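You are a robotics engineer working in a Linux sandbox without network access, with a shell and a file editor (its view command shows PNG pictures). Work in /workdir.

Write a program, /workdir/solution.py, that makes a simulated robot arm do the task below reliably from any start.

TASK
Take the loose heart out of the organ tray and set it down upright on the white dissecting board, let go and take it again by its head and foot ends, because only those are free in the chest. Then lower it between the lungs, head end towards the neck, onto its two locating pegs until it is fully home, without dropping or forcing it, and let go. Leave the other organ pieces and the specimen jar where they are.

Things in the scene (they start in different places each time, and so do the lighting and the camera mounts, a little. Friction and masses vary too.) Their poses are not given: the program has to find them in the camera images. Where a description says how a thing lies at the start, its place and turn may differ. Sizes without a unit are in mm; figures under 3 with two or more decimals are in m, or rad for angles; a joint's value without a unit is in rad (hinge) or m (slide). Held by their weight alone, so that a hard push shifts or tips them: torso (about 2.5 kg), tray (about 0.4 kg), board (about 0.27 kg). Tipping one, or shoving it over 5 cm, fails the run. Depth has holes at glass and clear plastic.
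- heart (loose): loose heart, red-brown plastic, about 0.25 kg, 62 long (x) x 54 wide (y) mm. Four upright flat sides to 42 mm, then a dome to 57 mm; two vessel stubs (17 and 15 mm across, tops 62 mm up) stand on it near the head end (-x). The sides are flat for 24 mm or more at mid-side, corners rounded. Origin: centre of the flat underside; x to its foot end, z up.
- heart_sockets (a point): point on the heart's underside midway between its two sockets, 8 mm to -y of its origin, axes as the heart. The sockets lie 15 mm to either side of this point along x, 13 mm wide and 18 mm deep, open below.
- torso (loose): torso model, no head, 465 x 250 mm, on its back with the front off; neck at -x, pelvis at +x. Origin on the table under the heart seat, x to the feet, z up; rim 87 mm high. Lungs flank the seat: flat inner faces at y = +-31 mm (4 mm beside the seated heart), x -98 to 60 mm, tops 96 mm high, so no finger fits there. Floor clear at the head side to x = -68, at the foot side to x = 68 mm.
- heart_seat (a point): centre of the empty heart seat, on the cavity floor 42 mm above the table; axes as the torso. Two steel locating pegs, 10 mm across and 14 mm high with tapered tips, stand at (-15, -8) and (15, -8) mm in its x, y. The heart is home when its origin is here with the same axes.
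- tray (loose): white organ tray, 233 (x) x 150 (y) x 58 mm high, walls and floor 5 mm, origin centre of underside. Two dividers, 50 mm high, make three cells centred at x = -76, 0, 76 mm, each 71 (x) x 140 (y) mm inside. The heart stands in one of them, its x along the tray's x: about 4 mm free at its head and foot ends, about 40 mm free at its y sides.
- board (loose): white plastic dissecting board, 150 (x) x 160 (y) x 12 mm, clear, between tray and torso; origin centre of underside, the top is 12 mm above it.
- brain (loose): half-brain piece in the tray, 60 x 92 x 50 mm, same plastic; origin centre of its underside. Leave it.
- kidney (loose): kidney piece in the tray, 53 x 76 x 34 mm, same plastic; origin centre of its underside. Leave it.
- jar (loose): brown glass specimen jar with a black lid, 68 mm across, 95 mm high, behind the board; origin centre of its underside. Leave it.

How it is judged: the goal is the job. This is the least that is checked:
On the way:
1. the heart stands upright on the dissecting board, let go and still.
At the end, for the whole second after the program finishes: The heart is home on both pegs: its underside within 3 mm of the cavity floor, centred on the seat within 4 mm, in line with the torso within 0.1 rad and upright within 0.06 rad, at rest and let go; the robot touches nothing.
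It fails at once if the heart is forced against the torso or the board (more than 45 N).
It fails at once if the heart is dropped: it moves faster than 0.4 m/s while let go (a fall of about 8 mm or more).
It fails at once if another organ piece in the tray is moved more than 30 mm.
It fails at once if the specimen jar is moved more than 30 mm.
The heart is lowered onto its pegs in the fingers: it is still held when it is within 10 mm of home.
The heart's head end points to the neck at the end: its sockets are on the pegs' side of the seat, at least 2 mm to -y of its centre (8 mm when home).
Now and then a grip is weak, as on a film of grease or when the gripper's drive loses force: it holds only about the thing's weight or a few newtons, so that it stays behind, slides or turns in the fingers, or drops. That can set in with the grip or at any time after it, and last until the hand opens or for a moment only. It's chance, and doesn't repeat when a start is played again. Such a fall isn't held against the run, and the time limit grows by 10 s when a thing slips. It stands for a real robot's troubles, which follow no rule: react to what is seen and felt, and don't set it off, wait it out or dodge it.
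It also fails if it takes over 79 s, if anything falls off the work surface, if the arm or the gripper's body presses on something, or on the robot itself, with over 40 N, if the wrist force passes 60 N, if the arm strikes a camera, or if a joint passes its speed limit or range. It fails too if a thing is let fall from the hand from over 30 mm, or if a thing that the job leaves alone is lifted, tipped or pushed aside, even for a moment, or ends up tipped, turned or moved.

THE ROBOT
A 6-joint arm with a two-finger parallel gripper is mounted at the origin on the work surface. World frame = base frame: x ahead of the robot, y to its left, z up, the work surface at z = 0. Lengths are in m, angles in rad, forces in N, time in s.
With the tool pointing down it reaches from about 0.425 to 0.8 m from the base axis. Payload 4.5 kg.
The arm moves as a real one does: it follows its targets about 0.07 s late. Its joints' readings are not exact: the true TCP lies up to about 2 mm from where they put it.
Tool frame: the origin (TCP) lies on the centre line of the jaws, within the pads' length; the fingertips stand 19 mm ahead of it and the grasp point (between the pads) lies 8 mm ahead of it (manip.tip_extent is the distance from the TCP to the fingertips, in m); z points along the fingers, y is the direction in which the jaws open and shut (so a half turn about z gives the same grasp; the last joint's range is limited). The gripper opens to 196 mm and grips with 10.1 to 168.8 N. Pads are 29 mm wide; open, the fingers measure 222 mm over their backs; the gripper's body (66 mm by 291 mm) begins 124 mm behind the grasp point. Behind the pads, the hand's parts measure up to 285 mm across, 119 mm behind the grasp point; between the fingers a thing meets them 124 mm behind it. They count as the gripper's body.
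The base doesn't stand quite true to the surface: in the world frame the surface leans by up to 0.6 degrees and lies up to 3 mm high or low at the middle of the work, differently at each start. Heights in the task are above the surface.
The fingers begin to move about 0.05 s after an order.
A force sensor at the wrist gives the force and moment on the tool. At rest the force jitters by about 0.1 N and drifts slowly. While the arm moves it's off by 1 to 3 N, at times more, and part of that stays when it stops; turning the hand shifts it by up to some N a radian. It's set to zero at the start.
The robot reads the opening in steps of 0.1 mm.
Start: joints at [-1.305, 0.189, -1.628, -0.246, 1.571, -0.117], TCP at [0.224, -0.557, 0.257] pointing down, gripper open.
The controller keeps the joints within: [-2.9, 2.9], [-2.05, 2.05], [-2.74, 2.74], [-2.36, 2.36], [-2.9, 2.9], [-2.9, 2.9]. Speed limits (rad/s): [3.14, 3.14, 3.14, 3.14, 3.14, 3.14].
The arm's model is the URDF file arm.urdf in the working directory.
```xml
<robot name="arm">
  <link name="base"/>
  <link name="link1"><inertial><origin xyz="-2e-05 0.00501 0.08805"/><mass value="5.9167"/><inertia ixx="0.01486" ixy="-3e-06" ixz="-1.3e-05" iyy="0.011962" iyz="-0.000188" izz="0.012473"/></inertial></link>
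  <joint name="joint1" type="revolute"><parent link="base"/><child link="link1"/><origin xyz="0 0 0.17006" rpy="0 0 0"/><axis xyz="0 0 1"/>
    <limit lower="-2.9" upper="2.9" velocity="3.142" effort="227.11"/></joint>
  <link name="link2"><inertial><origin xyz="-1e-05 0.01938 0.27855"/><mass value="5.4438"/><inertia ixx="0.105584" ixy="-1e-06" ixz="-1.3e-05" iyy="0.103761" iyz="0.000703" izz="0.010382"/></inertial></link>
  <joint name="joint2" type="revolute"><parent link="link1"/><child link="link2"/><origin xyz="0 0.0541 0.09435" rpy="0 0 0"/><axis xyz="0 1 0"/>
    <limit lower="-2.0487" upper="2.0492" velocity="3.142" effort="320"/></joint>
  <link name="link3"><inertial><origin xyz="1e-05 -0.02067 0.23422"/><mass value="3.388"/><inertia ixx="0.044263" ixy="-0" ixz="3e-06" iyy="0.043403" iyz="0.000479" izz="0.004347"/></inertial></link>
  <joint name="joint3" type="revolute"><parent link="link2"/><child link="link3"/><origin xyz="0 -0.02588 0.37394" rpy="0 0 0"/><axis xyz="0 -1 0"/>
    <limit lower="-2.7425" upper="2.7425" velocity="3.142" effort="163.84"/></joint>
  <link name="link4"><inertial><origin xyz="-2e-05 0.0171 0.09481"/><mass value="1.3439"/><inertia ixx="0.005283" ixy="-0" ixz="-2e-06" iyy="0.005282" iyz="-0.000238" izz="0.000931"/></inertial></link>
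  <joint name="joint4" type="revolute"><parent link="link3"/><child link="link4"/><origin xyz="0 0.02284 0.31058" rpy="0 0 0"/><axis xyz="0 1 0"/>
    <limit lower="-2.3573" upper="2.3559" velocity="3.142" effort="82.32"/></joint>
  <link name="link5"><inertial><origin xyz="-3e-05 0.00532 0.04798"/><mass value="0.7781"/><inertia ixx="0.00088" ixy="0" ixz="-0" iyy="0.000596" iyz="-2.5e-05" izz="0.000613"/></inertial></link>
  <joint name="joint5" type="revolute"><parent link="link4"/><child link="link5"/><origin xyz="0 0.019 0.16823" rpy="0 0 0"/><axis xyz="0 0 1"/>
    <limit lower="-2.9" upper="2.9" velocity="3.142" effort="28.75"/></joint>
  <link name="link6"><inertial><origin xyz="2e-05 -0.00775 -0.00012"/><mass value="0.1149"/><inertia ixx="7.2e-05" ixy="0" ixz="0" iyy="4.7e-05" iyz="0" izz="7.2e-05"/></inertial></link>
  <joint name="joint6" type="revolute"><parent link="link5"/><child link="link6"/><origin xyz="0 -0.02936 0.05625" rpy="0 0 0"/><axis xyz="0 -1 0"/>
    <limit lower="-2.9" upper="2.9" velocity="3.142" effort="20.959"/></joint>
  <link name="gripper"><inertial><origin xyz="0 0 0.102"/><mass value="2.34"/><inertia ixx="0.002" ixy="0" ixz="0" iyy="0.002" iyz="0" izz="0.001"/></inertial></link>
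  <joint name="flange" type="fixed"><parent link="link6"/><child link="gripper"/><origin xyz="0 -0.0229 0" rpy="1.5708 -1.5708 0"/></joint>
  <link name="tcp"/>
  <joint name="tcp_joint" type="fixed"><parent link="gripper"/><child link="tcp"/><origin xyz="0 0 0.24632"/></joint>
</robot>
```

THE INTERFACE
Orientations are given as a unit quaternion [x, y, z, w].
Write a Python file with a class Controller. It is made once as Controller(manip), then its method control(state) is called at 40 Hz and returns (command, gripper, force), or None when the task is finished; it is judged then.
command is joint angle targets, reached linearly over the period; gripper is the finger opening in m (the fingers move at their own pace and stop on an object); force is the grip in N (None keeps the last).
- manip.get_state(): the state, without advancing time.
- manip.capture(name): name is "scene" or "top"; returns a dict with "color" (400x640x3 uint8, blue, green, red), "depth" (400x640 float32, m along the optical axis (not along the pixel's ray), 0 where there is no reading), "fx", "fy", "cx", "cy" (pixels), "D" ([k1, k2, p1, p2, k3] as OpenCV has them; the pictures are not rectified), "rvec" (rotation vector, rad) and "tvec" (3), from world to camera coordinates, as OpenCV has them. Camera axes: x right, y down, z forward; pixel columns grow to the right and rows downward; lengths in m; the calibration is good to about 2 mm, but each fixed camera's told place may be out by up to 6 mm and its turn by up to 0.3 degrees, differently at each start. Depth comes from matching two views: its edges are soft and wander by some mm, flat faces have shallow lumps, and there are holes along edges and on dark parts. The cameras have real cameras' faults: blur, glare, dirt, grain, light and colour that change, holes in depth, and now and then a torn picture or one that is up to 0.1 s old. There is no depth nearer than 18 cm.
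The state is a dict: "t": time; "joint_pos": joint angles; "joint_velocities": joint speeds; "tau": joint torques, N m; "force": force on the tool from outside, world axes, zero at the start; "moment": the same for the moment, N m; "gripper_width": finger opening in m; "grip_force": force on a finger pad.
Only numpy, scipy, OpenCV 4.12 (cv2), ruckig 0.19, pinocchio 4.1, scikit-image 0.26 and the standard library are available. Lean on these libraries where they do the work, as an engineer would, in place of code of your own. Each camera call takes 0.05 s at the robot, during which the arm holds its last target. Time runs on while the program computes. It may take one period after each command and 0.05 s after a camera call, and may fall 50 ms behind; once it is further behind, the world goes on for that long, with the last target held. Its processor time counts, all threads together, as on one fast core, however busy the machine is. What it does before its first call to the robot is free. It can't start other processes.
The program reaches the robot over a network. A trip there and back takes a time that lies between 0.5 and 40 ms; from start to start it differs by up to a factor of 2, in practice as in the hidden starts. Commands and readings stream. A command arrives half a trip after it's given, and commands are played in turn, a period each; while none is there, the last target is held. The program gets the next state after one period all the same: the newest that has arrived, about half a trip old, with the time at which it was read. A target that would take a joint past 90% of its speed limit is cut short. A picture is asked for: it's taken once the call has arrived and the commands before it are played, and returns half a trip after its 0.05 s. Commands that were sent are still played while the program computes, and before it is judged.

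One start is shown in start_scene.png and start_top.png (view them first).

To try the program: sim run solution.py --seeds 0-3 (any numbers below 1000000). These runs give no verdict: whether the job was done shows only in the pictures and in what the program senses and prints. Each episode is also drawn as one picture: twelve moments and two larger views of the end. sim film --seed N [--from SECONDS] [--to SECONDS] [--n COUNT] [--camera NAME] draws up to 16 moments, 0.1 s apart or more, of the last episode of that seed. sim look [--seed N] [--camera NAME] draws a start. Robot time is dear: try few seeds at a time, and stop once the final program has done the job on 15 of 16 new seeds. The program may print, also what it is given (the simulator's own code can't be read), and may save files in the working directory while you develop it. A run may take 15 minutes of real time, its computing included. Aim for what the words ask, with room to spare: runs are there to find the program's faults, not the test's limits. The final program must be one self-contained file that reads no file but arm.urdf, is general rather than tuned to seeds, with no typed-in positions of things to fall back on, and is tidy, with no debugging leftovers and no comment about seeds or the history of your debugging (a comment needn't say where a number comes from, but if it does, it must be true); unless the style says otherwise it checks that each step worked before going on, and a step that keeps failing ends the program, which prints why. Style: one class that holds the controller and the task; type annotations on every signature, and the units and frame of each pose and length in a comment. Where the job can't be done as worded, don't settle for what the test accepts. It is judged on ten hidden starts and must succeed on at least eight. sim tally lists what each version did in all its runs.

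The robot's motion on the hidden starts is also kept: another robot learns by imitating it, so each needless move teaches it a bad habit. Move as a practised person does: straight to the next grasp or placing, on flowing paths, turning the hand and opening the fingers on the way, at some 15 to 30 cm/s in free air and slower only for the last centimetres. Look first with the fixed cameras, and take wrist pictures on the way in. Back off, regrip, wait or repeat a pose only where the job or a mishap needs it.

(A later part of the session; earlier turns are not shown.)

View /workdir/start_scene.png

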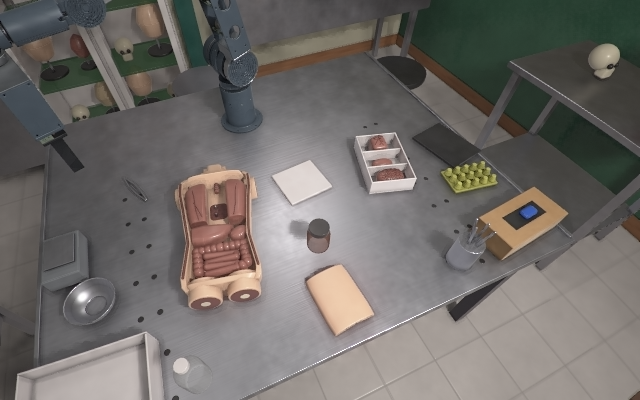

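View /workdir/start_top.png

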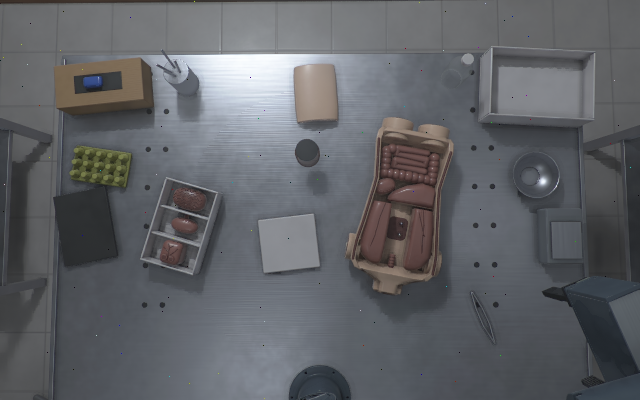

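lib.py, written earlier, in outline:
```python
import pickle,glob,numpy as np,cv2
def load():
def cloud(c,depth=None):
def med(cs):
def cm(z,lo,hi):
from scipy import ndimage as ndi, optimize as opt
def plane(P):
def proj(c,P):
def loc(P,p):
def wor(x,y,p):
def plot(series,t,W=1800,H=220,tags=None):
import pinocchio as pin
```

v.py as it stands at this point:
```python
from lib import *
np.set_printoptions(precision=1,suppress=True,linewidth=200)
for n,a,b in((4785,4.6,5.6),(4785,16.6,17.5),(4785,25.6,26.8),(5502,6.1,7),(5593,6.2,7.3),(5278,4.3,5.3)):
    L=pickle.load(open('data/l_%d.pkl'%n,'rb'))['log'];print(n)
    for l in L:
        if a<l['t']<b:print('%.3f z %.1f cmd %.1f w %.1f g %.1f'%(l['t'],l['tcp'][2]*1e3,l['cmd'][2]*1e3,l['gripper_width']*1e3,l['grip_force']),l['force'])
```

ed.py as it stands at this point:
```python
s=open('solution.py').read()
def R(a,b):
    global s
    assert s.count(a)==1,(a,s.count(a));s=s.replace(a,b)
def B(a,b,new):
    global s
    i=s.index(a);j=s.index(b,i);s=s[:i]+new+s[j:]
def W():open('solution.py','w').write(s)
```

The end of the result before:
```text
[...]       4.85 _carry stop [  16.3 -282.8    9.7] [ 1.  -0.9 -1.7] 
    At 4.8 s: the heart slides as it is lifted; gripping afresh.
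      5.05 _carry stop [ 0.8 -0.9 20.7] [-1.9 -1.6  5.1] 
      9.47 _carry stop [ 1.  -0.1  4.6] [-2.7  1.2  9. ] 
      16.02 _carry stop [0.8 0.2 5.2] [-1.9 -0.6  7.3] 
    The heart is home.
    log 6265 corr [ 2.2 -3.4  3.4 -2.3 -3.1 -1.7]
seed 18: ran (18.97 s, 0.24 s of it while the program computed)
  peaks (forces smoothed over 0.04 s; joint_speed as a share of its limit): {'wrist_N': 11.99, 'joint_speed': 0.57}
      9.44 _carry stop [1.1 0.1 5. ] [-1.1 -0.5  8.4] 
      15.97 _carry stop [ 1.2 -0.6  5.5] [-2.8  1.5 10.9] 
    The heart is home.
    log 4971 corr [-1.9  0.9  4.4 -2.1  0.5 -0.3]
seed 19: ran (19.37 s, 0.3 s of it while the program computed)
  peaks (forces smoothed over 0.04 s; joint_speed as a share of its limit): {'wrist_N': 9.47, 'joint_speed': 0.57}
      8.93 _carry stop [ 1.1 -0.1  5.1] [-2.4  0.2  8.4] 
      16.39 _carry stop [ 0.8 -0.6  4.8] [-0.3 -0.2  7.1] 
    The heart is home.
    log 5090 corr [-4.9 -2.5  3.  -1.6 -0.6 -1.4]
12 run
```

```bash
cd /workdir; cat > v.py <<'E'
from lib import *
np.set_printoptions(precision=1,suppress=True,linewidth=200)
for n,a,b in((5202,13.3,16.2),(6265,4.5,6.2)):
    L=pickle.load(open('data/l_%d.pkl'%n,'rb'))['log'];print(n);r=[l for l in L if l['t']>a][0]['cmd']*[1,1,0,1]
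    for l in L:
        if a<l['t']<b:print('%.3f'%l['t'],(l['tcp']-r)*1e3,(l['cmd']-r)[:3]*1e3,'w %.1f g %.1f'%(l['gripper_width']*1e3,l['grip_force']),l['force'],l['moment']*100)
E
python v.py; ls pics | tail -30
```

```bash
cd /workdir; cp $(ls -t pics/*_15.png | head -1) a.png
```

View /workdir/a.png

```text
5202
13.308 [ -0.    0.  100.2   0. ] [ 0.   0.  96.2] w 61.8 g 20.0 [-0.7 -1.7 -2.7] [ 7.7 -0.6  5.5]
13.333 [-0.   0.  99.1 -0. ] [ 0.   0.  95.3] w 61.8 g 20.0 [-1.6 -2.  -3. ] [ 7.5 -1.4  6.6]
13.358 [-0. -0. 98.  0.] [ 0.   0.  94.5] w 61.8 g 20.0 [-1.8 -1.6 -2.8] [ 6.2 -1.6  5.7]
13.383 [-0.1 -0.  97.   0. ] [ 0.   0.  93.8] w 61.8 g 20.0 [-1.9 -1.7 -3.9] [ 6.8 -0.7  5.1]
13.408 [-0.1 -0.  96.  -0. ] [ 0.   0.  93.2] w 61.8 g 20.0 [-1.9 -0.8 -3.4] [ 8.4 -0.9  5.4]
13.433 [-0.1 -0.  95.1 -0. ] [ 0.   0.  92.6] w 61.8 g 20.0 [-1.1 -1.6 -3. ] [7.3 0.5 5.3]
13.458 [-0.1 -0.  94.3 -0. ] [ 0.   0.  92.1] w 61.8 g 20.0 [-1.6 -1.3 -3.2] [7.4 0.6 4.9]
13.483 [-0.1 -0.  93.6 -0. ] [ 0.   0.  91.6] w 61.8 g 20.0 [-1.  -0.7 -3.7] [6.8 1.4 3.5]
13.508 [-0.1 -0.  93.  -0. ] [ 0.   0.  91.1] w 61.8 g 20.0 [-1.4 -0.6 -4. ] [6.4 0.3 3.8]
13.533 [-0.1 -0.  92.4 -0. ] [ 0.   0.  90.7] w 61.8 g 20.0 [-1.7 -1.  -3.9] [6.2 0.6 4.5]
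13.558 [-0. -0. 92. -0.] [ 0.   0.  90.2] w 61.8 g 20.0 [-1.7 -1.3 -3.7] [ 6.8 -0.2  4.5]
13.583 [-0.  -0.  91.5 -0. ] [ 0.   0.  89.8] w 61.8 g 20.0 [-1.9 -1.3 -3.7] [ 7.  -0.7  5.9]
13.608 [ 0.   0.  91.1 -0. ] [ 0.   0.  89.3] w 61.8 g 20.0 [-1.6 -1.6 -3.4] [ 8.3 -1.2  4.8]
13.633 [ 0.   0.  90.6 -0. ] [ 0.   0.  88.9] w 61.8 g 20.0 [-1.8 -1.2 -2.7] [ 7.8 -0.6  5.2]
13.658 [ 0.   0.  90.2 -0. ] [ 0.   0.  88.4] w 61.8 g 20.0 [-1.4 -1.4 -3. ] [ 7.8 -1.7  6.5]
13.683 [ 0.1  0.  89.8 -0. ] [ 0.  0. 88.] w 61.8 g 20.0 [-1.5 -1.4 -3.4] [ 8.6 -2.4  7. ]
13.708 [ 0.1  0.  89.4 -0. ] [ 0.   0.  87.5] w 61.8 g 20.0 [-1.7 -2.  -3.8] [ 7.6 -2.   6.5]
13.733 [ 0.1  0.  88.9 -0. ] [ 0.   0.  87.1] w 61.8 g 20.0 [-1.7 -1.2 -3.9] [ 7.5 -1.2  6. ]
13.758 [ 0.1  0.  88.5 -0. ] [ 0.   0.  86.6] w 61.8 g 20.0 [-2.  -1.5 -3.3] [2.2 1.  5.9]
13.783 [ 0.1 -0.  88.  -0. ] [ 0.   0.  86.2] w 61.8 g 20.0 [-1.6 -2.4 -2.2] [-19.8   6.4   4.6]
13.808 [ 0.1 -0.1 87.6 -0. ] [ 0.   0.  85.7] w 61.8 g 20.0 [-1.6 -3.5 -1.2] [-45.7  12.    3.9]
13.833 [ 0.2 -0.2 87.2 -0.1] [ 0.   0.  86.6] w 61.8 g 20.0 [-1.6 -4.1 -0.6] [-71.4  17.7   3.4]
13.858 [ 0.3 -0.4 86.7 -0.1] [ 0.   0.  86.6] w 61.8 g 20.0 [-2.  -4.6 -0.1] [-100.5   23.1    3.5]
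13.883 [ 0.3 -0.5 86.4 -0.1] [ 0.   0.  86.6] w 61.8 g 20.0 [-1.6 -4.9 -2.1] [-102.9    3.6    3.9]
13.908 [ 0.2 -0.6 86.3 -0.1] [ 0.   0.  86.6] w 61.8 g 20.0 [-2.4 -5.  -2.7] [-107.1   11.8    4.8]
13.933 [ 0.2 -0.6 86.3 -0.1] [ 0.   0.  86.6] w 61.8 g 20.0 [-1.9 -4.9 -2. ] [-107.8   12.2    3.6]
13.958 [ 0.2 -0.6 86.3 -0.1] [ 0.   0.  86.6] w 61.8 g 20.0 [-2.  -5.  -2.2] [-108.5   13.3    4.1]
13.983 [ 0.2 -0.6 86.3 -0.1] [-0.  -0.  86.6] w 61.8 g 20.0 [-2.1 -5.  -2.1] [-108.4   14.4    3.4]
14.008 [ 0.2 -0.6 86.3 -0.1] [-0.  -0.  86.6] w 61.8 g 20.0 [-2.1 -5.  -2.2] [-108.3   13.5    4.3]
14.033 [ 0.2 -0.6 86.3 -0.1] [-0.  -0.  86.7] w 61.8 g 20.0 [-2.1 -5.3 -2.2] [-109.    14.6    4.5]
14.058 [ 0.2 -0.6 86.3 -0.1] [-0.  -0.1 86.7] w 61.8 g 20.0 [-2.2 -5.1 -2.1] [-108.    14.2    4.2]
14.083 [ 0.2 -0.6 86.3 -0.1] [-0.  -0.1 86.7] w 61.8 g 20.0 [-2.1 -5.  -2.1] [-108.    13.4    4.1]
14.108 [ 0.2 -0.6 86.3 -0.1] [-0.  -0.2 86.7] w 61.8 g 20.0 [-1.9 -5.  -1.9] [-106.1    8.5    3.4]
14.133 [ 0.2 -0.6 86.3 -0.1] [-0.  -0.3 86.7] w 61.8 g 20.0 [-1.5 -4.7 -2.6] [-108.6    3.1    4.1]
14.158 [ 0.2 -0.6 86.2 -0.1] [-0.  -0.5 86.7] w 61.8 g 20.0 [-1.4 -4.9 -3.2] [-100.8   -0.6    3.9]
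14.183 [ 0.1 -0.6 86.2 -0.1] [-0.1 -0.7 86.8] w 61.8 g 20.0 [-1.5 -4.8 -3.2] [-96.9  -0.3   4.3]
14.208 [ 0.1 -0.5 86.2 -0.1] [-0.1 -0.9 86.7] w 61.8 g 20.0 [-1.6 -4.8 -2.5] [-89.9  -0.1   4.3]
14.233 [ 0.  -0.5 86.1 -0.3] [-0.1 -1.1 86.7] w 61.8 g 20.0 [-1.5 -4.3 -2.2] [-80.8   0.9   4.6]
14.258 [-0.1 -0.6 86.  -0.4] [-0.1 -1.3 86.6] w 61.8 g 20.0 [-1.4 -3.9 -2.9] [-64.5  -0.5   4.7]
14.283 [-0.3 -0.7 85.9 -0.6] [-0.1 -1.5 86.4] w 61.8 g 20.0 [-1.2 -3.2 -2.8] [-45.8  -1.3   5. ]
14.308 [-0.4 -0.8 85.8 -0.7] [-0.1 -1.6 86.2] w 61.8 g 20.0 [-1.2 -2.9 -2.7] [-26.2  -2.1   4.5]
14.333 [-0.6 -0.9 85.7 -0.6] [-0.1 -1.8 86. ] w 61.8 g 20.0 [-1.  -1.9 -3. ] [-10.7  -5.7   4.8]
14.358 [-0.7 -0.9 85.7 -0.4] [-0.1 -1.5 86.4] w 61.8 g 20.0 [-0.8 -1.6 -3. ] [ -0.6 -14.8   5.6]
14.383 [-0.7 -1.  85.6 -0.2] [-0.1 -1.5 86.4] w 61.8 g 20.0 [-0.9 -1.4 -2.8] [  4.9 -11.7   6.4]
14.408 [-0.7 -1.1 85.6 -0.2] [-0.1 -1.5 86.4] w 61.8 g 20.0 [-0.9 -2.  -3.5] [ 1.3 -9.3  5.7]
14.433 [-0.6 -1.1 85.6 -0.1] [-0.1 -1.5 86.4] w 61.8 g 20.0 [-1.2 -1.1 -3.3] [ 3.  -3.3  5.5]
14.458 [-0.6 -1.1 85.7 -0.1] [-0.1 -1.5 86.4] w 61.8 g 20.0 [-1.4 -1.3 -2.7] [ 6.2 -2.4  4.8]
14.483 [-0.6 -1.1 85.8 -0.1] [-0.1 -1.5 86.4] w 61.8 g 20.0 [-1.4 -1.1 -2.8] [ 6.5 -0.6  5.5]
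14.508 [-0.6 -1.1 85.9 -0.1] [-0.1 -1.5 86.4] w 61.8 g 20.0 [-1.2 -1.4 -2.8] [ 4.6 -0.4  5.2]
14.533 [-0.6 -1.1 86.  -0.1] [-0.1 -1.5 86.4] w 61.8 g 20.0 [-1.2 -1.4 -2.9] [ 5.  -0.3  5. ]
14.558 [-0.5 -1.1 86.1  0. ] [-0.1 -1.5 86.4] w 61.8 g 20.0 [-1.5 -1.4 -3. ] [ 3.6 -0.6  4.9]
14.583 [-0.5 -1.1 86.1  0.1] [-0.1 -1.4 86.5] w 61.8 g 20.0 [-1.3 -1.2 -2.9] [3.9 0.1 4.1]
14.608 [-0.5 -1.1 86.1  0.1] [-0.1 -1.4 86.5] w 61.8 g 20.0 [-1.5 -1.3 -2.9] [3.5 1.  4.1]
14.633 [-0.5 -1.1 86.2  0.1] [-0.1 -1.3 86.5] w 61.8 g 20.0 [-1.1 -1.4 -3. ] [ 2.7 -0.4  3.8]
14.658 [-0.5 -1.1 86.2  0.1] [-0.1 -1.1 86.5] w 61.8 g 20.0 [-1.2 -1.5 -3.1] [3.5 0.7 4.2]
14.683 [-0.5 -1.1 86.2  0.1] [-0.  -1.  86.5] w 61.8 g 20.0 [-1.3 -1.2 -2.8] [ 3.5 -1.   3.7]
14.708 [-0.5 -1.1 86.2  0.1] [ 0.  -0.8 86.5] w 61.8 g 20.0 [-1.4 -1.1 -3. ] [3.1 0.5 5.1]
14.733 [-0.5 -1.1 86.2  0.1] [ 0.1 -0.6 86.5] w 61.8 g 20.0 [-1.6 -1.6 -3.3] [0.9 4.3 4.6]
14.758 [-0.4 -1.  86.3  0.1] [ 0.1 -0.4 86.5] w 61.8 g 20.0 [-1.7 -2.1 -3.5] [-1.7  4.4  4.2]
14.783 [-0.3 -0.9 86.4  0.1] [ 0.1 -0.2 86.4] w 61.8 g 20.0 [-1.3 -1.8 -3.4] [-5.3  4.8  2.6]
14.808 [-0.1 -0.9 86.6  0.1] [ 0.2 -0.  86.2] w 61.8 g 20.0 [-1.2 -1.4 -2.7] [-4.9  6.4  3.9]
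14.833 [ 0.1 -0.8 86.8  0.1] [ 0.2  0.1 86. ] w 61.8 g 20.0 [-0.9 -1.6 -2.5] [-6.6  3.9  3.8]
14.858 [ 0.3 -0.6 87.   0.1] [ 0.2  0.3 85.8] w 61.8 g 20.0 [-1.  -2.4 -2.1] [-12.5   4.3   3.8]
14.883 [ 0.5 -0.5 87.2  0. ] [ 0.2  0.4 85.4] w 61.8 g 20.0 [-1.7 -2.6 -1.2] [-22.8   7.3   5.4]
14.908 [ 0.6 -0.4 87.1 -0.2] [ 0.2  0.4 85.1] w 61.8 g 20.0 [-1.9 -2.9 -1.1] [-40.8  13.9   4.9]
14.933 [ 0.7 -0.4 86.9 -0.3] [ 0.3  0.4 84.7] w 61.8 g 20.0 [-1.7 -3.7 -0. ] [-62.1  13.1   4.6]
14.958 [ 0.7 -0.5 86.6 -0.4] [ 0.2  0.4 85.4] w 61.8 g 20.0 [-1.3 -4.7  0.2] [-87.9  18.9   3.2]
14.983 [ 0.8 -0.6 86.2 -0.5] [ 0.2  0.4 85.4] w 61.8 g 20.0 [-1.2 -5.3 -1.3] [-107.9   17.7    2.9]
15.008 [ 0.7 -0.6 85.8 -0.6] [ 0.2  0.4 85.4] w 61.8 g 20.0 [-1.2 -4.7 -3.5] [-99.1   7.9   3.3]
15.033 [ 0.7 -0.7 85.6 -0.6] [ 0.2  0.4 85.4] w 61.8 g 20.0 [-2.  -5.5 -3.8] [-110.3   23.7    2.2]
15.058 [ 0.7 -0.6 85.6 -0.6] [ 0.2  0.4 85.4] w 61.8 g 20.0 [-1.4 -4.6 -2.9] [-87.   11.1   2.7]
15.083 [ 0.6 -0.6 85.6 -0.6] [ 0.2  0.4 85.4] w 61.8 g 20.0 [-1.1 -4.8 -3. ] [-90.2   5.    2.5]
15.108 [ 0.6 -0.6 85.6 -0.6] [ 0.2  0.4 85.4] w 61.8 g 20.0 [-1.3 -5.  -2.9] [-99.9   4.3   2.2]
15.133 [ 0.6 -0.6 85.6 -0.5] [ 0.2  0.3 85.4] w 61.8 g 20.0 [-1.  -4.7 -2.7] [-97.5   1.1   2.9]
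15.158 [ 0.6 -0.5 85.5 -0.5] [ 0.2  0.3 85.4] w 61.8 g 20.0 [-1.3 -4.7 -2.7] [-100.6    0.9    2.4]
15.183 [ 0.5 -0.5 85.5 -0.5] [ 0.2  0.3 85.5] w 61.8 g 20.0 [-1.3 -4.6 -2.7] [-101.3    1.7    3.2]
15.208 [ 0.5 -0.5 85.5 -0.4] [ 0.2  0.2 85.5] w 61.8 g 20.0 [-1.3 -5.1 -2.7] [-100.     2.3    1.8]
15.233 [ 0.5 -0.4 85.4 -0.4] [ 0.2  0.1 85.5] w 61.8 g 20.0 [-1.5 -4.7 -2.6] [-99.9   2.4   3. ]
15.258 [ 0.4 -0.4 85.4 -0.3] [ 0.2  0.  85.5] w 61.8 g 20.0 [-1.5 -4.8 -2.8] [-98.5   1.6   3.7]
15.283 [ 0.4 -0.4 85.4 -0.3] [ 0.2 -0.2 85.5] w 61.8 g 20.0 [-1.4 -4.7 -2.6] [-96.5   2.    3.3]
15.308 [ 0.4 -0.4 85.4 -0.3] [ 0.2 -0.3 85.5] w 61.8 g 20.0 [-1.4 -4.8 -2.6] [-97.2   0.8   1.8]
15.333 [ 0.4 -0.4 85.4 -0.3] [ 0.2 -0.5 85.5] w 61.8 g 20.0 [-1.4 -4.9 -2.7] [-96.8   1.2   2. ]
15.358 [ 0.4 -0.4 85.4 -0.3] [ 0.2 -0.8 85.5] w 61.8 g 20.0 [-1.3 -5.  -2.7] [-103.1    0.6    1.9]
15.383 [ 0.4 -0.4 85.4 -0.3] [ 0.2 -1.  85.4] w 61.8 g 20.0 [-1.4 -5.  -2.7] [-108.7    2.     2.6]
15.408 [ 0.4 -0.4 85.4 -0.3] [ 0.2 -1.1 85.2] w 61.8 g 20.0 [-1.2 -5.1 -2. ] [-109.1    0.8    2. ]
15.433 [ 0.4 -0.4 85.3 -0.4] [ 0.2 -1.3 85. ] w 61.8 g 20.0 [-1.4 -5.1 -1.5] [-101.3    5.3    2.2]
15.458 [ 0.3 -0.4 85.2 -0.3] [ 0.2 -1.4 84.8] w 61.8 g 20.0 [-1.3 -4.3 -1.9] [-90.    5.7   0.8]
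15.483 [ 0.2 -0.5 85.1 -0. ] [ 0.2 -1.5 84.5] w 61.8 g 20.0 [-1.8 -4.3 -2. ] [-76.8   6.5   2.5]
15.508 [ 0.1 -0.5 84.9  0.2] [ 0.2 -1.6 84.1] w 61.8 g 20.0 [-1.8 -3.3 -2.5] [-66.4   7.2   1.8]
15.533 [ 0.  -0.6 84.8  0.3] [ 0.2 -1.6 83.7] w 61.8 g 20.0 [-2.1 -3.5 -2.4] [-55.6   8.5   2.4]
15.558 [-0.  -0.6 84.7  0.4] [ 0.2 -1.6 83.3] w 61.8 g 20.0 [-2.1 -3.3 -2.4] [-50.7  11.4   2.6]
15.583 [ 0.  -0.6 84.7  0.4] [ 0.2 -1.6 82.9] w 61.8 g 20.0 [-2.2 -3.5 -2. ] [-49.6  16.8   2.4]
15.608 [ 0.1 -0.7 84.5  0.4] [ 0.2 -1.6 82.4] w 61.8 g 20.0 [-2.1 -2.8 -1.8] [-46.5  13.6   2.7]
15.633 [ 0.1 -0.7 84.3  0.5] [ 0.2 -1.6 82. ] w 61.8 g 20.0 [-2.  -2.7 -2.3] [-43.6   9.2   1.7]
15.658 [ 0.2 -0.7 84.   0.5] [ 0.2 -1.6 81.5] w 61.8 g 20.0 [-2.  -2.6 -2.6] [-38.3   7.6   2.8]
15.683 [ 0.2 -0.8 83.6  0.4] [ 0.2 -1.6 81.1] w 61.8 g 20.0 [-1.7 -2.8 -2.9] [-29.3   5.9   3. ]
15.708 [ 0.2 -0.8 83.1  0.4] [ 0.2 -1.6 80.7] w 61.8 g 20.0 [-0.8 -2.3 -2.9] [-22.    3.3   2.7]
15.733 [ 0.2 -0.8 82.6  0.4] [ 0.2 -1.6 80.2] w 61.8 g 20.0 [-1.3 -2.3 -3.2] [-16.7   3.4   3.7]
15.758 [ 0.2 -0.9 82.1  0.4] [ 0.2 -1.6 79.8] w 61.8 g 20.0 [-1.6 -1.8 -3.8] [-10.2   2.    4.4]
15.783 [ 0.1 -0.9 81.6  0.4] [ 0.2 -1.6 79.3] w 61.8 g 20.0 [-1.8 -1.2 -2.9] [-4.3  1.8  4.7]
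15.808 [ 0.1 -0.9 81.1  0.4] [ 0.2 -1.6 78.9] w 61.8 g 20.0 [-1.4 -1.  -2.8] [2.1 0.8 5.6]
15.833 [ 0.1 -0.9 80.6  0.4] [ 0.2 -1.6 78.4] w 61.8 g 20.0 [-1.2 -0.4 -2.6] [5.4 0.1 5.5]
15.858 [ 0.1 -1.  80.1  0.4] [ 0.2 -1.6 78. ] w 61.8 g 20.0 [-1.4 -0.3 -2.9] [ 6.9 -0.2  5. ]
15.883 [ 0.1 -1.  79.7  0.3] [ 0.2 -1.6 77.6] w 61.8 g 20.0 [-1.3 -0.7 -3. ] [ 7.1 -1.3  4.9]
15.908 [ 0.1 -1.  79.2  0.3] [ 0.2 -1.6 77.1] w 61.8 g 20.0 [-1.1 -1.1 -2.7] [ 7.4 -1.2  6. ]
15.933 [ 0.1 -1.1 78.7  0.3] [ 0.2 -1.6 76.7] w 61.8 g 20.0 [-1.4 -1.8 -2.6] [ 7.3 -0.1  4.7]
15.958 [ 0.1 -1.1 78.2  0.2] [ 0.2 -1.6 76.2] w 61.8 g 20.0 [-1.8 -2.2 -2.4] [6.3 0.8 4.1]
15.983 [ 0.1 -1.1 77.7  0.2] [ 0.2 -1.6 75.8] w 61.8 g 20.0 [-1.6 -1.9 -2.1] [7.5 0.4 4.7]
16.008 [ 0.3 -1.  77.6  0.2] [ 0.2 -1.6 76.7] w 61.8 g 20.0 [-4.6 -3.8  7.8] [-29.9  95.    6.9]
16.033 [ 0.6 -0.8 77.6  0.2] [ 0.2 -1.6 76.7] w 61.8 g 20.0 [-4.  -3.9  8.1] [-62.   99.1   3.3]
16.058 [ 0.8 -0.8 77.6  0.2] [ 0.2 -1.6 76.7] w 61.8 g 20.0 [-4.9 -4.9  9.4] [-99.8 138.9  -0.8]
16.083 [ 0.9 -0.8 77.6  0.1] [ 0.2 -1.6 76.7] w 61.8 g 20.0 [-4.3 -3.4  8.1] [-68.9 118.3  -3.5]
16.108 [ 0.9 -0.8 77.6  0.1] [ 0.2 -1.6 76.7] w 61.8 g 20.0 [-4.1 -3.5  8. ] [-63.5 116.4  -3.4]
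16.133 [ 0.9 -0.8 77.6  0.1] [ 0.2 -1.6 76.7] w 61.8 g 20.0 [-4.5 -3.4  7.9] [-59.9 119.   -2.9]
16.158 [ 0.9 -0.8 77.6  0.1] [ 0.2 -1.6 76.7] w 61.8 g 20.0 [-4.4 -3.3  8.1] [-60.  119.   -3.4]
16.183 [ 0.9 -0.8 77.6  0.1] [ 0.2 -1.6 76.7] w 61.8 g 20.0 [-4.3 -3.3  7.9] [-59.9 118.9  -2.7]
6265
4.525 [ 0.  -0.1 33.9 -0.1] [ 0.   0.  34.1] w 53.9 g 20.0 [-0.4 -0.5  0.5] [15.8  0.4 -1.2]
4.550 [ 0.  -0.1 33.9 -0.1] [ 0.   0.  34.5] w 53.9 g 20.0 [-0.3 -0.6  0.5] [16.4  0.7 -1.2]
4.575 [ 0.  -0.1 33.9 -0.1] [ 0.  0. 35.] w 53.9 g 20.0 [-0.5 -0.5  0.5] [15.3  0.1 -0.6]
4.600 [ 0.  -0.1 33.9 -0.1] [ 0.   0.  35.9] w 53.9 g 20.0 [-0.4 -0.5  0.8] [14.  -2.8 -0.8]
4.625 [-0.  -0.1 33.9 -0.1] [ 0.   0.  37.1] w 53.9 g 20.0 [ 0.8 -1.5  1.3] [-13.9 -27.2  -1.8]
4.650 [-0.2  0.  33.9 -0.1] [ 0.   0.  38.8] w 53.9 g 20.0 [ 0.2 -0.8 -1.6] [ -1.8 -16.3  -2.3]
4.675 [-0.5  0.3 34.1 -0.1] [ 0.   0.  40.8] w 53.8 g 20.0 [-0.2 -1.1 -3.1] [ 0.4 -6.5 -2.4]
4.700 [-0.9  0.5 34.5 -0.1] [ 0.   0.  43.3] w 53.8 g 20.0 [-0.6 -0.5 -4.4] [ 8.3 -1.6 -3.1]
4.725 [-1.3  0.8 35.4 -0.1] [ 0.   0.  46.1] w 53.8 g 20.0 [ 0.2 -0.  -4.4] [ 7.9  2.5 -2.3]
4.750 [-1.4  0.9 36.9 -0.1] [ 0.   0.  49.2] w 53.8 g 20.0 [-0.9  0.3 -4.7] [10.3 -4.4 -2.1]
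4.775 [-1.5  0.9 38.9 -0.1] [ 0.   0.  52.5] w 53.8 g 20.0 [-0.2 -0.1 -4.4] [ 7.8 -2.3 -0.4]
4.800 [-1.4  0.8 41.5 -0.1] [ 0.   0.  56.1] w 53.8 g 20.0 [-1.  -0.8 -4. ] [ 8.  -2.9 -0.8]
4.825 [-1.2  0.7 44.5 -0.1] [ 0.   0.  59.7] w 53.8 g 19.9 [-0.7 -1.4 -3. ] [ 6.3 -0.5 -0.6]
4.850 [-1.   0.6 47.9 -0.1] [ 0.   0.  52.5] w 53.6 g 20.0 [ 1.  -0.9 -1.7] [ 2.9  0.9 -1.8]
4.875 [-0.8  0.4 51.5 -0.1] [ 0.   0.  52.5] w 53.3 g 20.0 [ 0.4  0.1 -1.5] [ 7.1  8.4 -2.2]
4.900 [-0.1 -0.  54.7 -0.1] [ 0.   0.  52.5] w 53.0 g 20.0 [ 0.3  2.4 10.3] [27.5 27.6 -1.1]
4.925 [ 0.8 -0.7 55.9 -0.1] [ 0.   0.  52.5] w 52.7 g 20.1 [ 2.3 -1.6  6.5] [-11.5 -22.5  -1.5]
4.950 [ 1.1 -0.9 55.8 -0.1] [ 0.   0.  52.5] w 52.7 g 20.1 [-0.3  0.8  5.1] [31.5 12.3 -2.1]
4.975 [ 1.2 -0.9 55.5 -0.1] [ 0.   0.  52.5] w 52.9 g 20.1 [-0.7  0.2  3.6] [ 7.9 11.8 -2.2]
5.000 [ 1.  -0.9 55.1 -0.1] [ 0.   0.  52.5] w 52.9 g 20.1 [-1.2 -1.7  3.1] [-41.8   8.7  -3.3]
5.025 [ 0.9 -0.9 54.8 -0.1] [ 0.   0.  52.5] w 52.9 g 20.1 [-0.9 -2.1  3.2] [-46.    6.9  -4. ]
5.050 [ 0.8 -0.9 54.6 -0.1] [ 0.   0.  52.5] w 52.9 g 20.1 [-0.8 -2.6  3.4] [-52.8   7.   -3.7]
5.075 [ 0.8 -0.9 54.4 -0.1] [ 0.   0.  52.5] w 52.9 g 20.1 [-0.7 -2.4  3.8] [-53.1   6.7  -4.5]
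5.100 [ 0.7 -0.9 54.3 -0.1] [ 0.   0.  52.5] w 52.9 g 20.1 [-1.2 -2.   4. ] [-52.1   5.1  -4.1]
5.125 [ 0.6 -0.8 54.1 -0.1] [ 0.   0.  52.5] w 53.8 g 0.1 [-0.5 -1.1  1. ] [ 0.9 -9.4 -2.7]
5.150 [ 0.4 -0.6 53.7 -0.1] [ 0.   0.  52.5] w 56.5 g 0.0 [-1.3 -0.8  0.4] [ 1.2 -0.6 -2.1]
5.175 [ 0.2 -0.5 53.3 -0.1] [ 0.   0.  52.5] w 60.5 g 0.0 [-1.  -0.7 -0.1] [ 7.4 -2.9 -2.6]
5.200 [ 0.  -0.4 53.1 -0.1] [ 0.   0.  52.5] w 64.2 g 0.0 [-1.4 -0.7 -0.2] [ 3.   0.5 -2.3]
5.225 [-0.1 -0.3 52.9 -0.1] [ 0.   0.  52.5] w 66.6 g 0.0 [-0.9 -0.6  0.3] [ 4.2 -0.8 -2.6]
5.250 [-0.1 -0.2 52.7 -0.1] [ 0.   0.  52.5] w 67.9 g 0.0 [-0.7 -0.5 -0. ] [ 6.4 -2.3 -2.1]
5.275 [-0.2 -0.2 52.6 -0.1] [ 0.   0.  52.3] w 68.8 g 0.0 [-0.9 -0.7  0.2] [ 5.2 -3.4 -3.3]
5.300 [-0.2 -0.2 52.6 -0.1] [ 0.   0.  52.2] w 69.3 g 0.0 [-1.  -0.6 -0.1] [ 4.4 -3.  -2.5]
5.325 [-0.2 -0.1 52.5 -0.1] [ 0.   0.  51.9] w 69.6 g 0.0 [-0.7 -0.5  0.2] [ 4.4 -4.3 -3.1]
5.350 [-0.2 -0.1 52.4 -0.1] [ 0.   0.  51.4] w 69.7 g 0.0 [-0.9 -0.6  0.6] [ 3.6 -3.9 -3.2]
5.375 [-0.3 -0.1 52.2 -0.1] [ 0.   0.  50.9] w 69.7 g 0.0 [-1.  -0.4  0.2] [ 5.1 -2.5 -2.6]
5.400 [-0.3 -0.  51.9 -0.1] [ 0.   0.  50.2] w 69.9 g 0.0 [-0.9 -0.3  1. ] [ 4.1 -1.5 -2.6]
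5.425 [-0.2 -0.  51.6 -0.1] [ 0.   0.  49.4] w 69.9 g 0.0 [-0.6 -0.3  0.9] [ 4.2 -1.6 -0.7]
5.450 [-0.2 -0.1 51.2 -0.1] [ 0.   0.  48.4] w 69.9 g 0.0 [-0.7 -0.5  0.9] [ 4.  -3.3 -3.6]
5.475 [-0.1 -0.1 50.7 -0.1] [ 0.   0.  47.4] w 69.9 g 0.0 [-0.7 -0.4  1.3] [ 3.8 -2.8 -2.4]
5.500 [-0.1 -0.1 50.  -0.1] [ 0.   0.  46.2] w 69.9 g 0.0 [-0.1 -0.3  0.7] [ 4.1 -2.7 -1.7]
5.525 [-0.1 -0.1 49.2 -0.1] [ 0.   0.  45.1] w 69.9 g 0.0 [-0.1 -0.2  1. ] [ 4.4 -3.1 -2.5]
5.550 [-0.1 -0.1 48.3 -0.1] [ 0.   0.  43.8] w 69.9 g 0.0 [-0.9 -0.9  0.9] [ 3.3 -4.8 -3.4]
5.575 [-0.1 -0.1 47.2 -0.1] [ 0.   0.  42.6] w 69.9 g 0.0 [-1.4 -0.5  1.4] [ 2.  -3.4 -2.8]
5.600 [-0.1 -0.1 46.1 -0.1] [ 0.   0.  41.4] w 69.9 g 0.0 [-0.6 -0.6  1.2] [ 2.5 -3.1 -2.6]
5.625 [-0.1 -0.1 44.9 -0.1] [ 0.   0.  40.2] w 69.9 g 0.0 [-0.4 -0.7  0.9] [ 0.7 -2.6 -0.7]
5.650 [-0.1 -0.1 43.6 -0.1] [ 0.   0.  39.1] w 69.9 g 0.0 [-0.7 -0.4 -0. ] [ 3.1  0.4 -0.5]
5.675 [-0.2 -0.  42.3 -0.1] [ 0.  0. 38.] w 69.9 g 0.0 [-1.2 -0.6 -0.1] [ 2.2 -1.7 -1.9]
5.700 [-0.2 -0.  41.1 -0.1] [ 0.   0.  37.1] w 69.9 g 0.0 [-0.9 -0.3  0.2] [ 1.8 -0.9 -1.9]
5.725 [-0.2 -0.  39.9 -0.1] [ 0.   0.  36.2] w 69.9 g 0.0 [-1.   0.3 -0.3] [ 0.6 -2.4 -1.8]
5.750 [-0.2  0.  38.7 -0.1] [ 0.   0.  35.5] w 69.9 g 0.0 [-0.7  0.2 -0. ] [ 2.2 -1.5 -2.7]
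5.775 [-0.3  0.  37.6 -0.1] [ 0.  0. 35.] w 69.9 g 0.0 [-1.   0.  -0.7] [ 2.6 -1.6 -3. ]
5.800 [-0.3  0.  36.7 -0.1] [ 0.   0.  34.6] w 69.9 g 0.0 [-0.8 -0.4 -0.5] [ 2.4 -2.3 -2.2]
5.825 [-0.3  0.1 35.9 -0.1] [ 0.   0.  34.3] w 69.9 g 0.0 [-1.4  0.1 -0.8] [ 1.9 -2.8 -1.8]
5.850 [-0.3  0.1 35.2 -0.1] [ 0.   0.  34.1] w 69.9 g 0.0 [-0.9 -0.1 -0.6] [ 0.9 -2.  -1.9]
5.875 [-0.3  0.1 34.6 -0.1] [ 0.  0. 34.] w 69.9 g 0.0 [-0.7 -0.2 -0. ] [ 0.4 -1.4 -1.8]
5.900 [-0.3  0.1 34.3 -0.1] [ 0.   0.  33.9] w 69.9 g 0.0 [-0.5 -0.6 -0.1] [ 0.8 -1.6 -1.8]
5.925 [-0.2  0.  34.  -0.1] [ 0.   0.  33.9] w 69.9 g 0.0 [-0.6 -0.6 -0. ] [ 1.6 -2.2 -2.4]
5.950 [-0.2  0.  33.8 -0.1] [ 0.   0.  33.9] w 69.9 g 0.0 [-0.6 -0.1  0.1] [ 1.5 -1.4 -1.1]
5.975 [-0.2 -0.  33.8 -0.1] [ 0.   0.  33.9] w 69.9 g 0.0 [-0.2 -0.   0.5] [ 2.  -2.1 -1. ]
6.000 [-0.1 -0.  33.8 -0.1] [ 0.   0.  33.9] w 69.9 g 0.0 [-0.  -0.3  0.4] [-0.1 -1.2 -1.1]
6.025 [-0.1 -0.1 33.8 -0.1] [ 0.   0.  33.9] w 69.9 g 0.0 [-0.4 -0.3  0.8] [ 0.5 -0.7 -0.7]
6.050 [-0.1 -0.1 33.8 -0.1] [ 0.   0.  33.9] w 69.1 g 0.0 [-0.2 -0.   0.8] [-0.4 -1.9 -1.5]
6.075 [-0.1 -0.1 33.8 -0.1] [ 0.   0.  33.9] w 67.3 g 0.0 [-0.5 -0.1  0.4] [ 1.1 -1.4 -1.8]
6.100 [-0.1 -0.1 33.8 -0.1] [ 0.   0.  33.9] w 65.7 g 0.0 [-0.3  0.   0.4] [ 1.  -1.  -2.3]
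6.125 [-0.1 -0.1 33.8 -0.1] [ 0.   0.  33.9] w 64.1 g 0.0 [-0.5 -0.3  0.6] [-0.4 -1.6 -1.4]
6.150 [-0.1 -0.1 33.8 -0.1] [ 0.   0.  33.9] w 62.6 g 0.0 [-0.5 -0.1  0.5] [ 0.8 -1.  -1.5]
6.175 [-0.1 -0.1 33.8 -0.1] [ 0.   0.  33.9] w 61.1 g 0.0 [-0.3 -0.2  0.3] [ 1.2 -0.6 -1.8]
film_14_0.png
film_14_1.png
film_20_2.png
film_20_3.png
film_20_4.png
film_20_5.png
film_20_6.png
film_20_7.png
film_28_0.png
film_28_1.png
film_28_2.png
film_28_3.png
film_28_4.png
film_28_5.png
film_28_6.png
film_28_7.png
film_40_10.png
film_40_11.png
film_40_12.png
film_40_13.png
film_40_14.png
film_40_15.png
film_40_16.png
film_40_17.png
film_40_18.png
film_40_19.png
film_40_8.png
film_40_9.png
```

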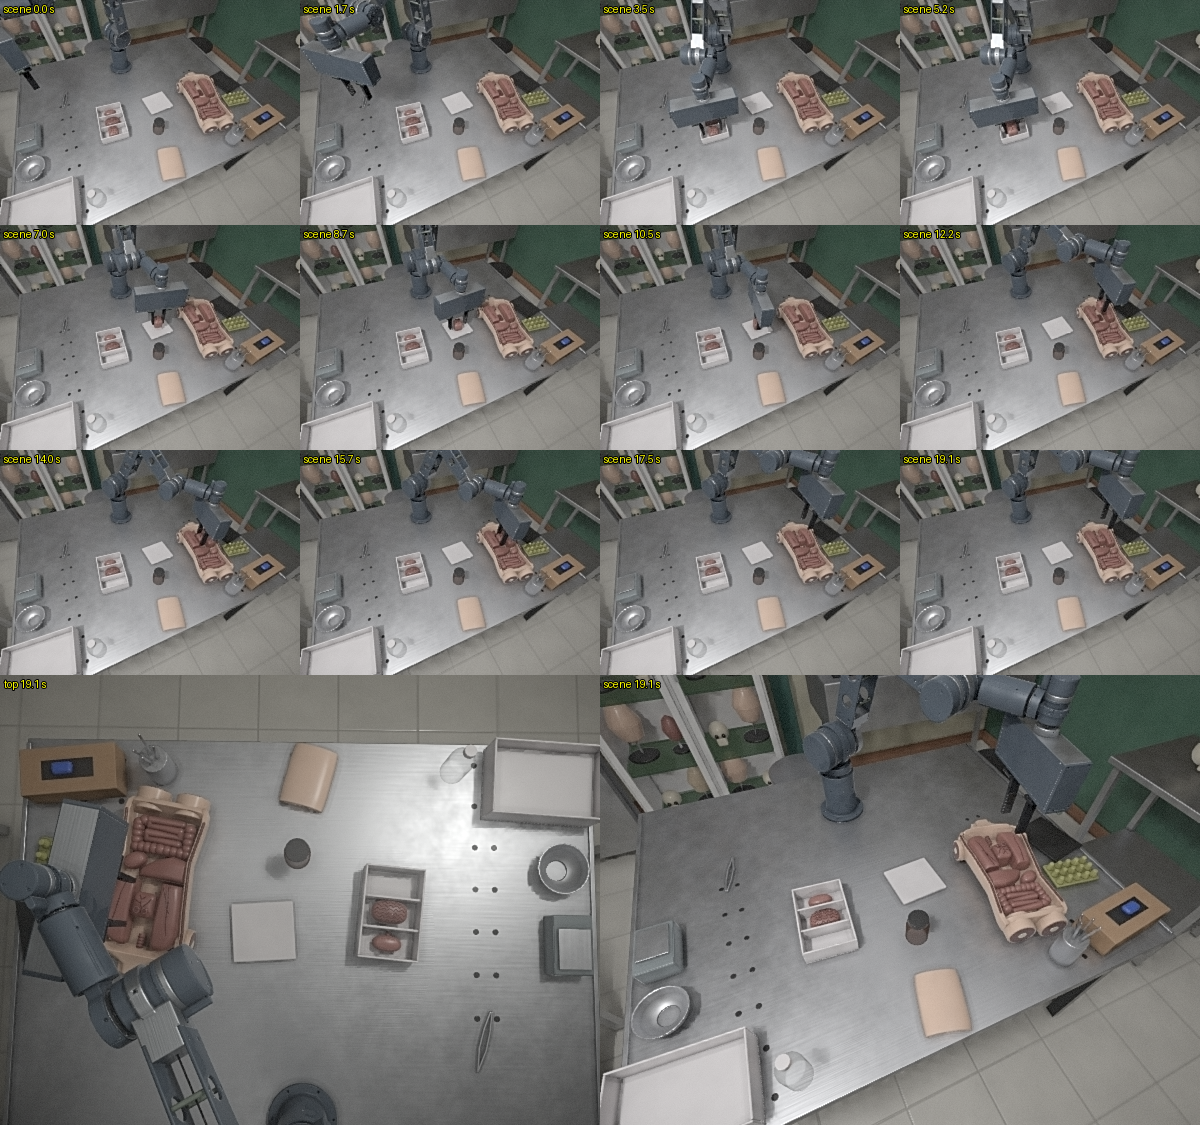

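```bash
cd /workdir; python - <<'E'
from ed import *
R("    def _move(self, *legs: Leg, lifting_from: Optional[Array] = None) -> Steps:","    def _move(self, *legs: Leg, lifting_from: Optional[Array] = None,\n              touching: bool = False) -> Steps:")
R("""        or because it slides while still near the hand pose lifting_from.
""","""        or because it slides while still near the hand pose lifting_from. A move that starts out
        touching stops only if the load grows.
""")
R("""        start_force = self.forces[-1]
""","""        free = self.free_force if touching else self.forces[-1]
        limits = np.maximum(limits, self._load(free) + 2.0)
""")
R("""            before = np.median(list(self.forces)[:12], axis=0) if i >= 20 else start_force
            if np.linalg.norm(self.forces[-1] - before) > limits[i]:
                self.free_force = before
""","""            if i >= self.forces.maxlen and not touching:
                free = np.median(list(self.forces)[:12], axis=0)
            if self._load(free) > limits[i]:
                self.free_force = free
""")
R("    def _plan(",'''    def _load(self, free: Array) -> float:
        """The wrist force (N) beyond the reading free (base axes); sideways rubbing counts less."""
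        return float(np.linalg.norm((self.forces[-1] - free) * [0.7, 0.7, 1.0]))

    def _plan(''')
R("        for travel in [self._carry] + [self._move] * 12:\n","        for travel in [self._carry] + [partial(self._move, touching=True)] * 12:\n")
R("from typing","from functools import partial\nfrom typing")
R("self.hand[2] + 0.02)","self.hand[2] + 0.035)")
W()
E
cat > inj.py <<'E'

_W=Controller
class Controller(_W):
    n=0
    def _set_on_board(s,h,turn,lifting):
        s.n+=1;mode=int(s.torso[0]*1e3)
        if s.n==1 and MODE(s)=='table':
            b=s.board.copy();s.board=b+[0.0,0,-0.012,0];s.board[:2]=(b[:2]*0.45+s.tray[:2]*0.55)*0+[b[0]+0.03,b[1]+np.sign(s.tray[1]-b[1])*0.15]
            yield from super()._set_on_board(h,-2.2 if s.joints[5]<0 else 2.2,lifting);s.board=b;print('INJ table');return False
        if s.n==1 and MODE(s)=='low':
            s.grip_height-=0.015;print('INJ low')
        return (yield from super()._set_on_board(h,turn,lifting))
    k=0
    def _let_go_and_check(s):
        r=yield from super()._let_go_and_check();s.k+=1;print('check',r)
        if s.k==1 and MODE(s)=='chest':print('INJ chest');return False
        return r
    j=0
    def _seat(s):
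        s.j+=1
        if s.j==1 and MODE(s).startswith('off'):
            t=s.torso.copy();s.torso[:2]+=s._rotation(t[3])[:2,:2]@([.007,0] if MODE(s)=='offx' else [0,.0075]);print('INJ',MODE(s))
            r=yield from super()._seat();s.torso=t;return r
        if s.j==1 and MODE(s)=='low':s.grip_height-=0.02
        return (yield from super()._seat())
def MODE(s):
    return {559:'table',527:'chest',480:'low',469:'offx',518:'offy'}.get(int(s.torso[0]*1e3),'') if not hasattr(s,'mode') else s.mode
_S=Controller._survey
def _sv(s):
    r=_S(s);x=s.torso[0]*1e3;d={559.3:'table',527.8:'chest',480.8:'low',469.9:'offx',518.6:'offy'};s.mode=d[min(d,key=lambda k:abs(k-x))];return r
Controller._survey=_sv
E
cat solution.py wrap.py inj.py > dev.py; (sim run dev.py --seeds 1-3; sim run dev.py --seeds 5-6) | grep -v -e printed| cut -c1-200
```

```text
seed 1: ran (33.45 s, 0.45 s of it while the program computed)
  peaks (forces smoothed over 0.04 s; joint_speed as a share of its limit): {'wrist_N': 7.89, 'joint_speed': 0.62}
      9.39 _carry stop [0.8 0.3 5. ] [-0.9  0.4  7.7] 
    INJ table
    At 9.6 s: the heart slipped or was stopped on its way to the board.
      found [0.5511 0.2522 0.     2.1964] board [0.524 0.097 0.    0.037] torso [ 0.559 -0.212  0.     0.184]
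      17.52 _carry stop [ 25.  154.4   3.6] [0.3 0.4 0.8] 
    At 17.5 s: the heart slides as it is lifted; gripping afresh.
      17.73 _carry stop [ 1.1  0.3 16.9] [1.  1.1 5.3] 
      19.52 _carry stop [ 25.1 154.3   0.9] [-0.7 -1.2  0. ] 
    At 19.5 s: the heart slides as it is lifted; gripping afresh.
      19.73 _carry stop [ 0.9  0.2 13.6] [0.7 1.6 4. ] 
      23.85 _carry stop [0.9 0.1 5. ] [-1.4  0.1  8.5] 
      30.48 _carry stop [ 0.7 -0.4  5.1] [0.  0.6 6.4] 
    check True
    The heart is home.
    log 5593 corr [ 1.9 -2.3  1.9 -4.6 -2.  -0.2]
seed 2: ran (25.08 s, 0.44 s of it while the program computed)
  peaks (forces smoothed over 0.04 s; joint_speed as a share of its limit): {'wrist_N': 8.92, 'joint_speed': 0.57}
      7.58 _carry stop [ 1.1 -0.2  4.7] [-2.5  0.3  9. ] 
      14.09 _carry stop [0.7 0.2 5. ] [ 0.1 -0.   6.1] 
    check True
    INJ chest
    At 15.6 s: the heart is not seen on its seat.
      found [ 0.5292  0.2062  0.0422 -0.097 ] board [ 0.517 -0.056  0.     0.101] torso [ 0.528  0.208  0.    -0.152]
      22.10 _carry stop [ 0.5 -3.4  5.8] [  4.   -1.3 -10. ] 
    check True
    The heart is home.
    log 5279 corr [-4.2 -0.4 -2.4 -0.7  1.6  0.3]
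seed 3: ran (41.68 s, 0.83 s of it while the program computed)
  peaks (forces smoothed over 0.04 s; joint_speed as a share of its limit): {'wrist_N': 33.93, 'joint_speed': 0.4}
    INJ low
      6.40 _carry stop [ 26.4 275.1  25.1] [ 0.1  0.8 -4.1] 
    At 6.4 s: the heart slides as it is lifted; gripping afresh.
      6.60 _carry stop [ 0.8  0.3 16.5] [-0.8  0.7  7.1] 
      10.32 _carry stop [ 2.6 -0.2 19.1] [ 3.6  1.  13.3] 
    At 10.6 s: the heart slipped or was stopped on its way to the board.
      found [ 0.4512 -0.0165  0.012   0.0394] board [ 0.451 -0.016  0.     0.002] torso [ 0.481 -0.297  0.     0.018]
      refined [ 0.4523 -0.0168  0.012   0.0394]
      20.31 _carry stop [ 1.4 -1.1 25.2] [-2.3  0.3 15.1] 
    At 20.3 s: the heart slipped or would not go onto its pegs.
      20.66 _set_on_board stop [  30.  -280.7   55.5] [  1.8  -0.8 -15.6] 
      25.63 _set_on_board stop [ 3.1 -0.  24.7] [ 3.8 -1.7 17.2] 
      found [ 0.4512 -0.0167  0.012   0.0507] board [ 0.451 -0.016  0.     0.002] torso [ 0.481 -0.297  0.     0.018]
      refined [ 0.4522 -0.0169  0.012   0.0507]
      33.01 _carry stop [-30.  280.7 -18.7] [-2.  -1.4  2.8] 
    At 33.0 s: the heart slides as it is lifted; gripping afresh.
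      33.21 _carry stop [-0.1 -0.1  9.4] [ 0.8  0.9 -1.2] 
      38.70 _carry stop [ 0.7 -0.5  5. ] [ 0.7 -0.4  5.5] 
    check True
    The heart is home.
    log 4807 corr [-1.8  1.9 -4.   2.2 -0.6 -0. ]
seed 1 drawn, picture: /workdir/pics/film_43_1.png
seed 2 drawn, picture: /workdir/pics/film_43_2.png
seed 3 drawn, picture: /workdir/pics/film_43_3.png
3 run
seed 5: ran (23.73 s, 0.6 s of it while the program computed)
  peaks (forces smoothed over 0.04 s; joint_speed as a share of its limit): {'wrist_N': 22.17, 'joint_speed': 0.57}
      9.81 _carry stop [1.1 0.1 4.6] [-1.4 -0.3  8.2] 
    INJ offx
      15.58 _carry stop [ 0.9 -0.4 18.1] [ 0.8 -1.  10.3] 
      16.61 _seat stop [ 2.1  2.9 13.1] [ 1.1 -1.3 15.7] 
      17.81 _seat stop [ 1.9 -4.9 12.9] [-3.1  4.4 18.3] 
      18.88 _seat stop [ 6.6 -2.1 13.1] [ 0.1 -1.2 19.5] 
      20.76 _seat stop [-2.1 -0.7 -0.4] [-4.7  1.  20.3] 
    check True
    The heart is home.
    log 4698 corr [ 0.3  0.3  3.  -1.1 -0.1  3.1]
seed 6: ran (18.22 s, 0.35 s of it while the program computed)
  peaks (forces smoothed over 0.04 s; joint_speed as a share of its limit): {'wrist_N': 13.4, 'joint_speed': 0.57}
      7.57 _carry stop [ 1.  -0.2  5.8] [-1.6 -0.   8.1] 
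    INJ offy
      12.56 _carry stop [-0.2 -1.  51.1] [ 0.8 -3.2  0.4] 
      14.01 _seat stop [ 0.8 -2.1 11.6] [ 0.  -5.   2.2] 
      15.23 _seat stop [ 1.1 -4.   0.4] [-3.4 -4.9 10.1] 
    check True
    The heart is home.
    log 5185 corr [ 0.4 -1.9 -2.   3.  -0.3 -1.7]
seed 5 drawn, picture: /workdir/pics/film_45_5.png
seed 6 drawn, picture: /workdir/pics/film_45_6.png
2 run
```

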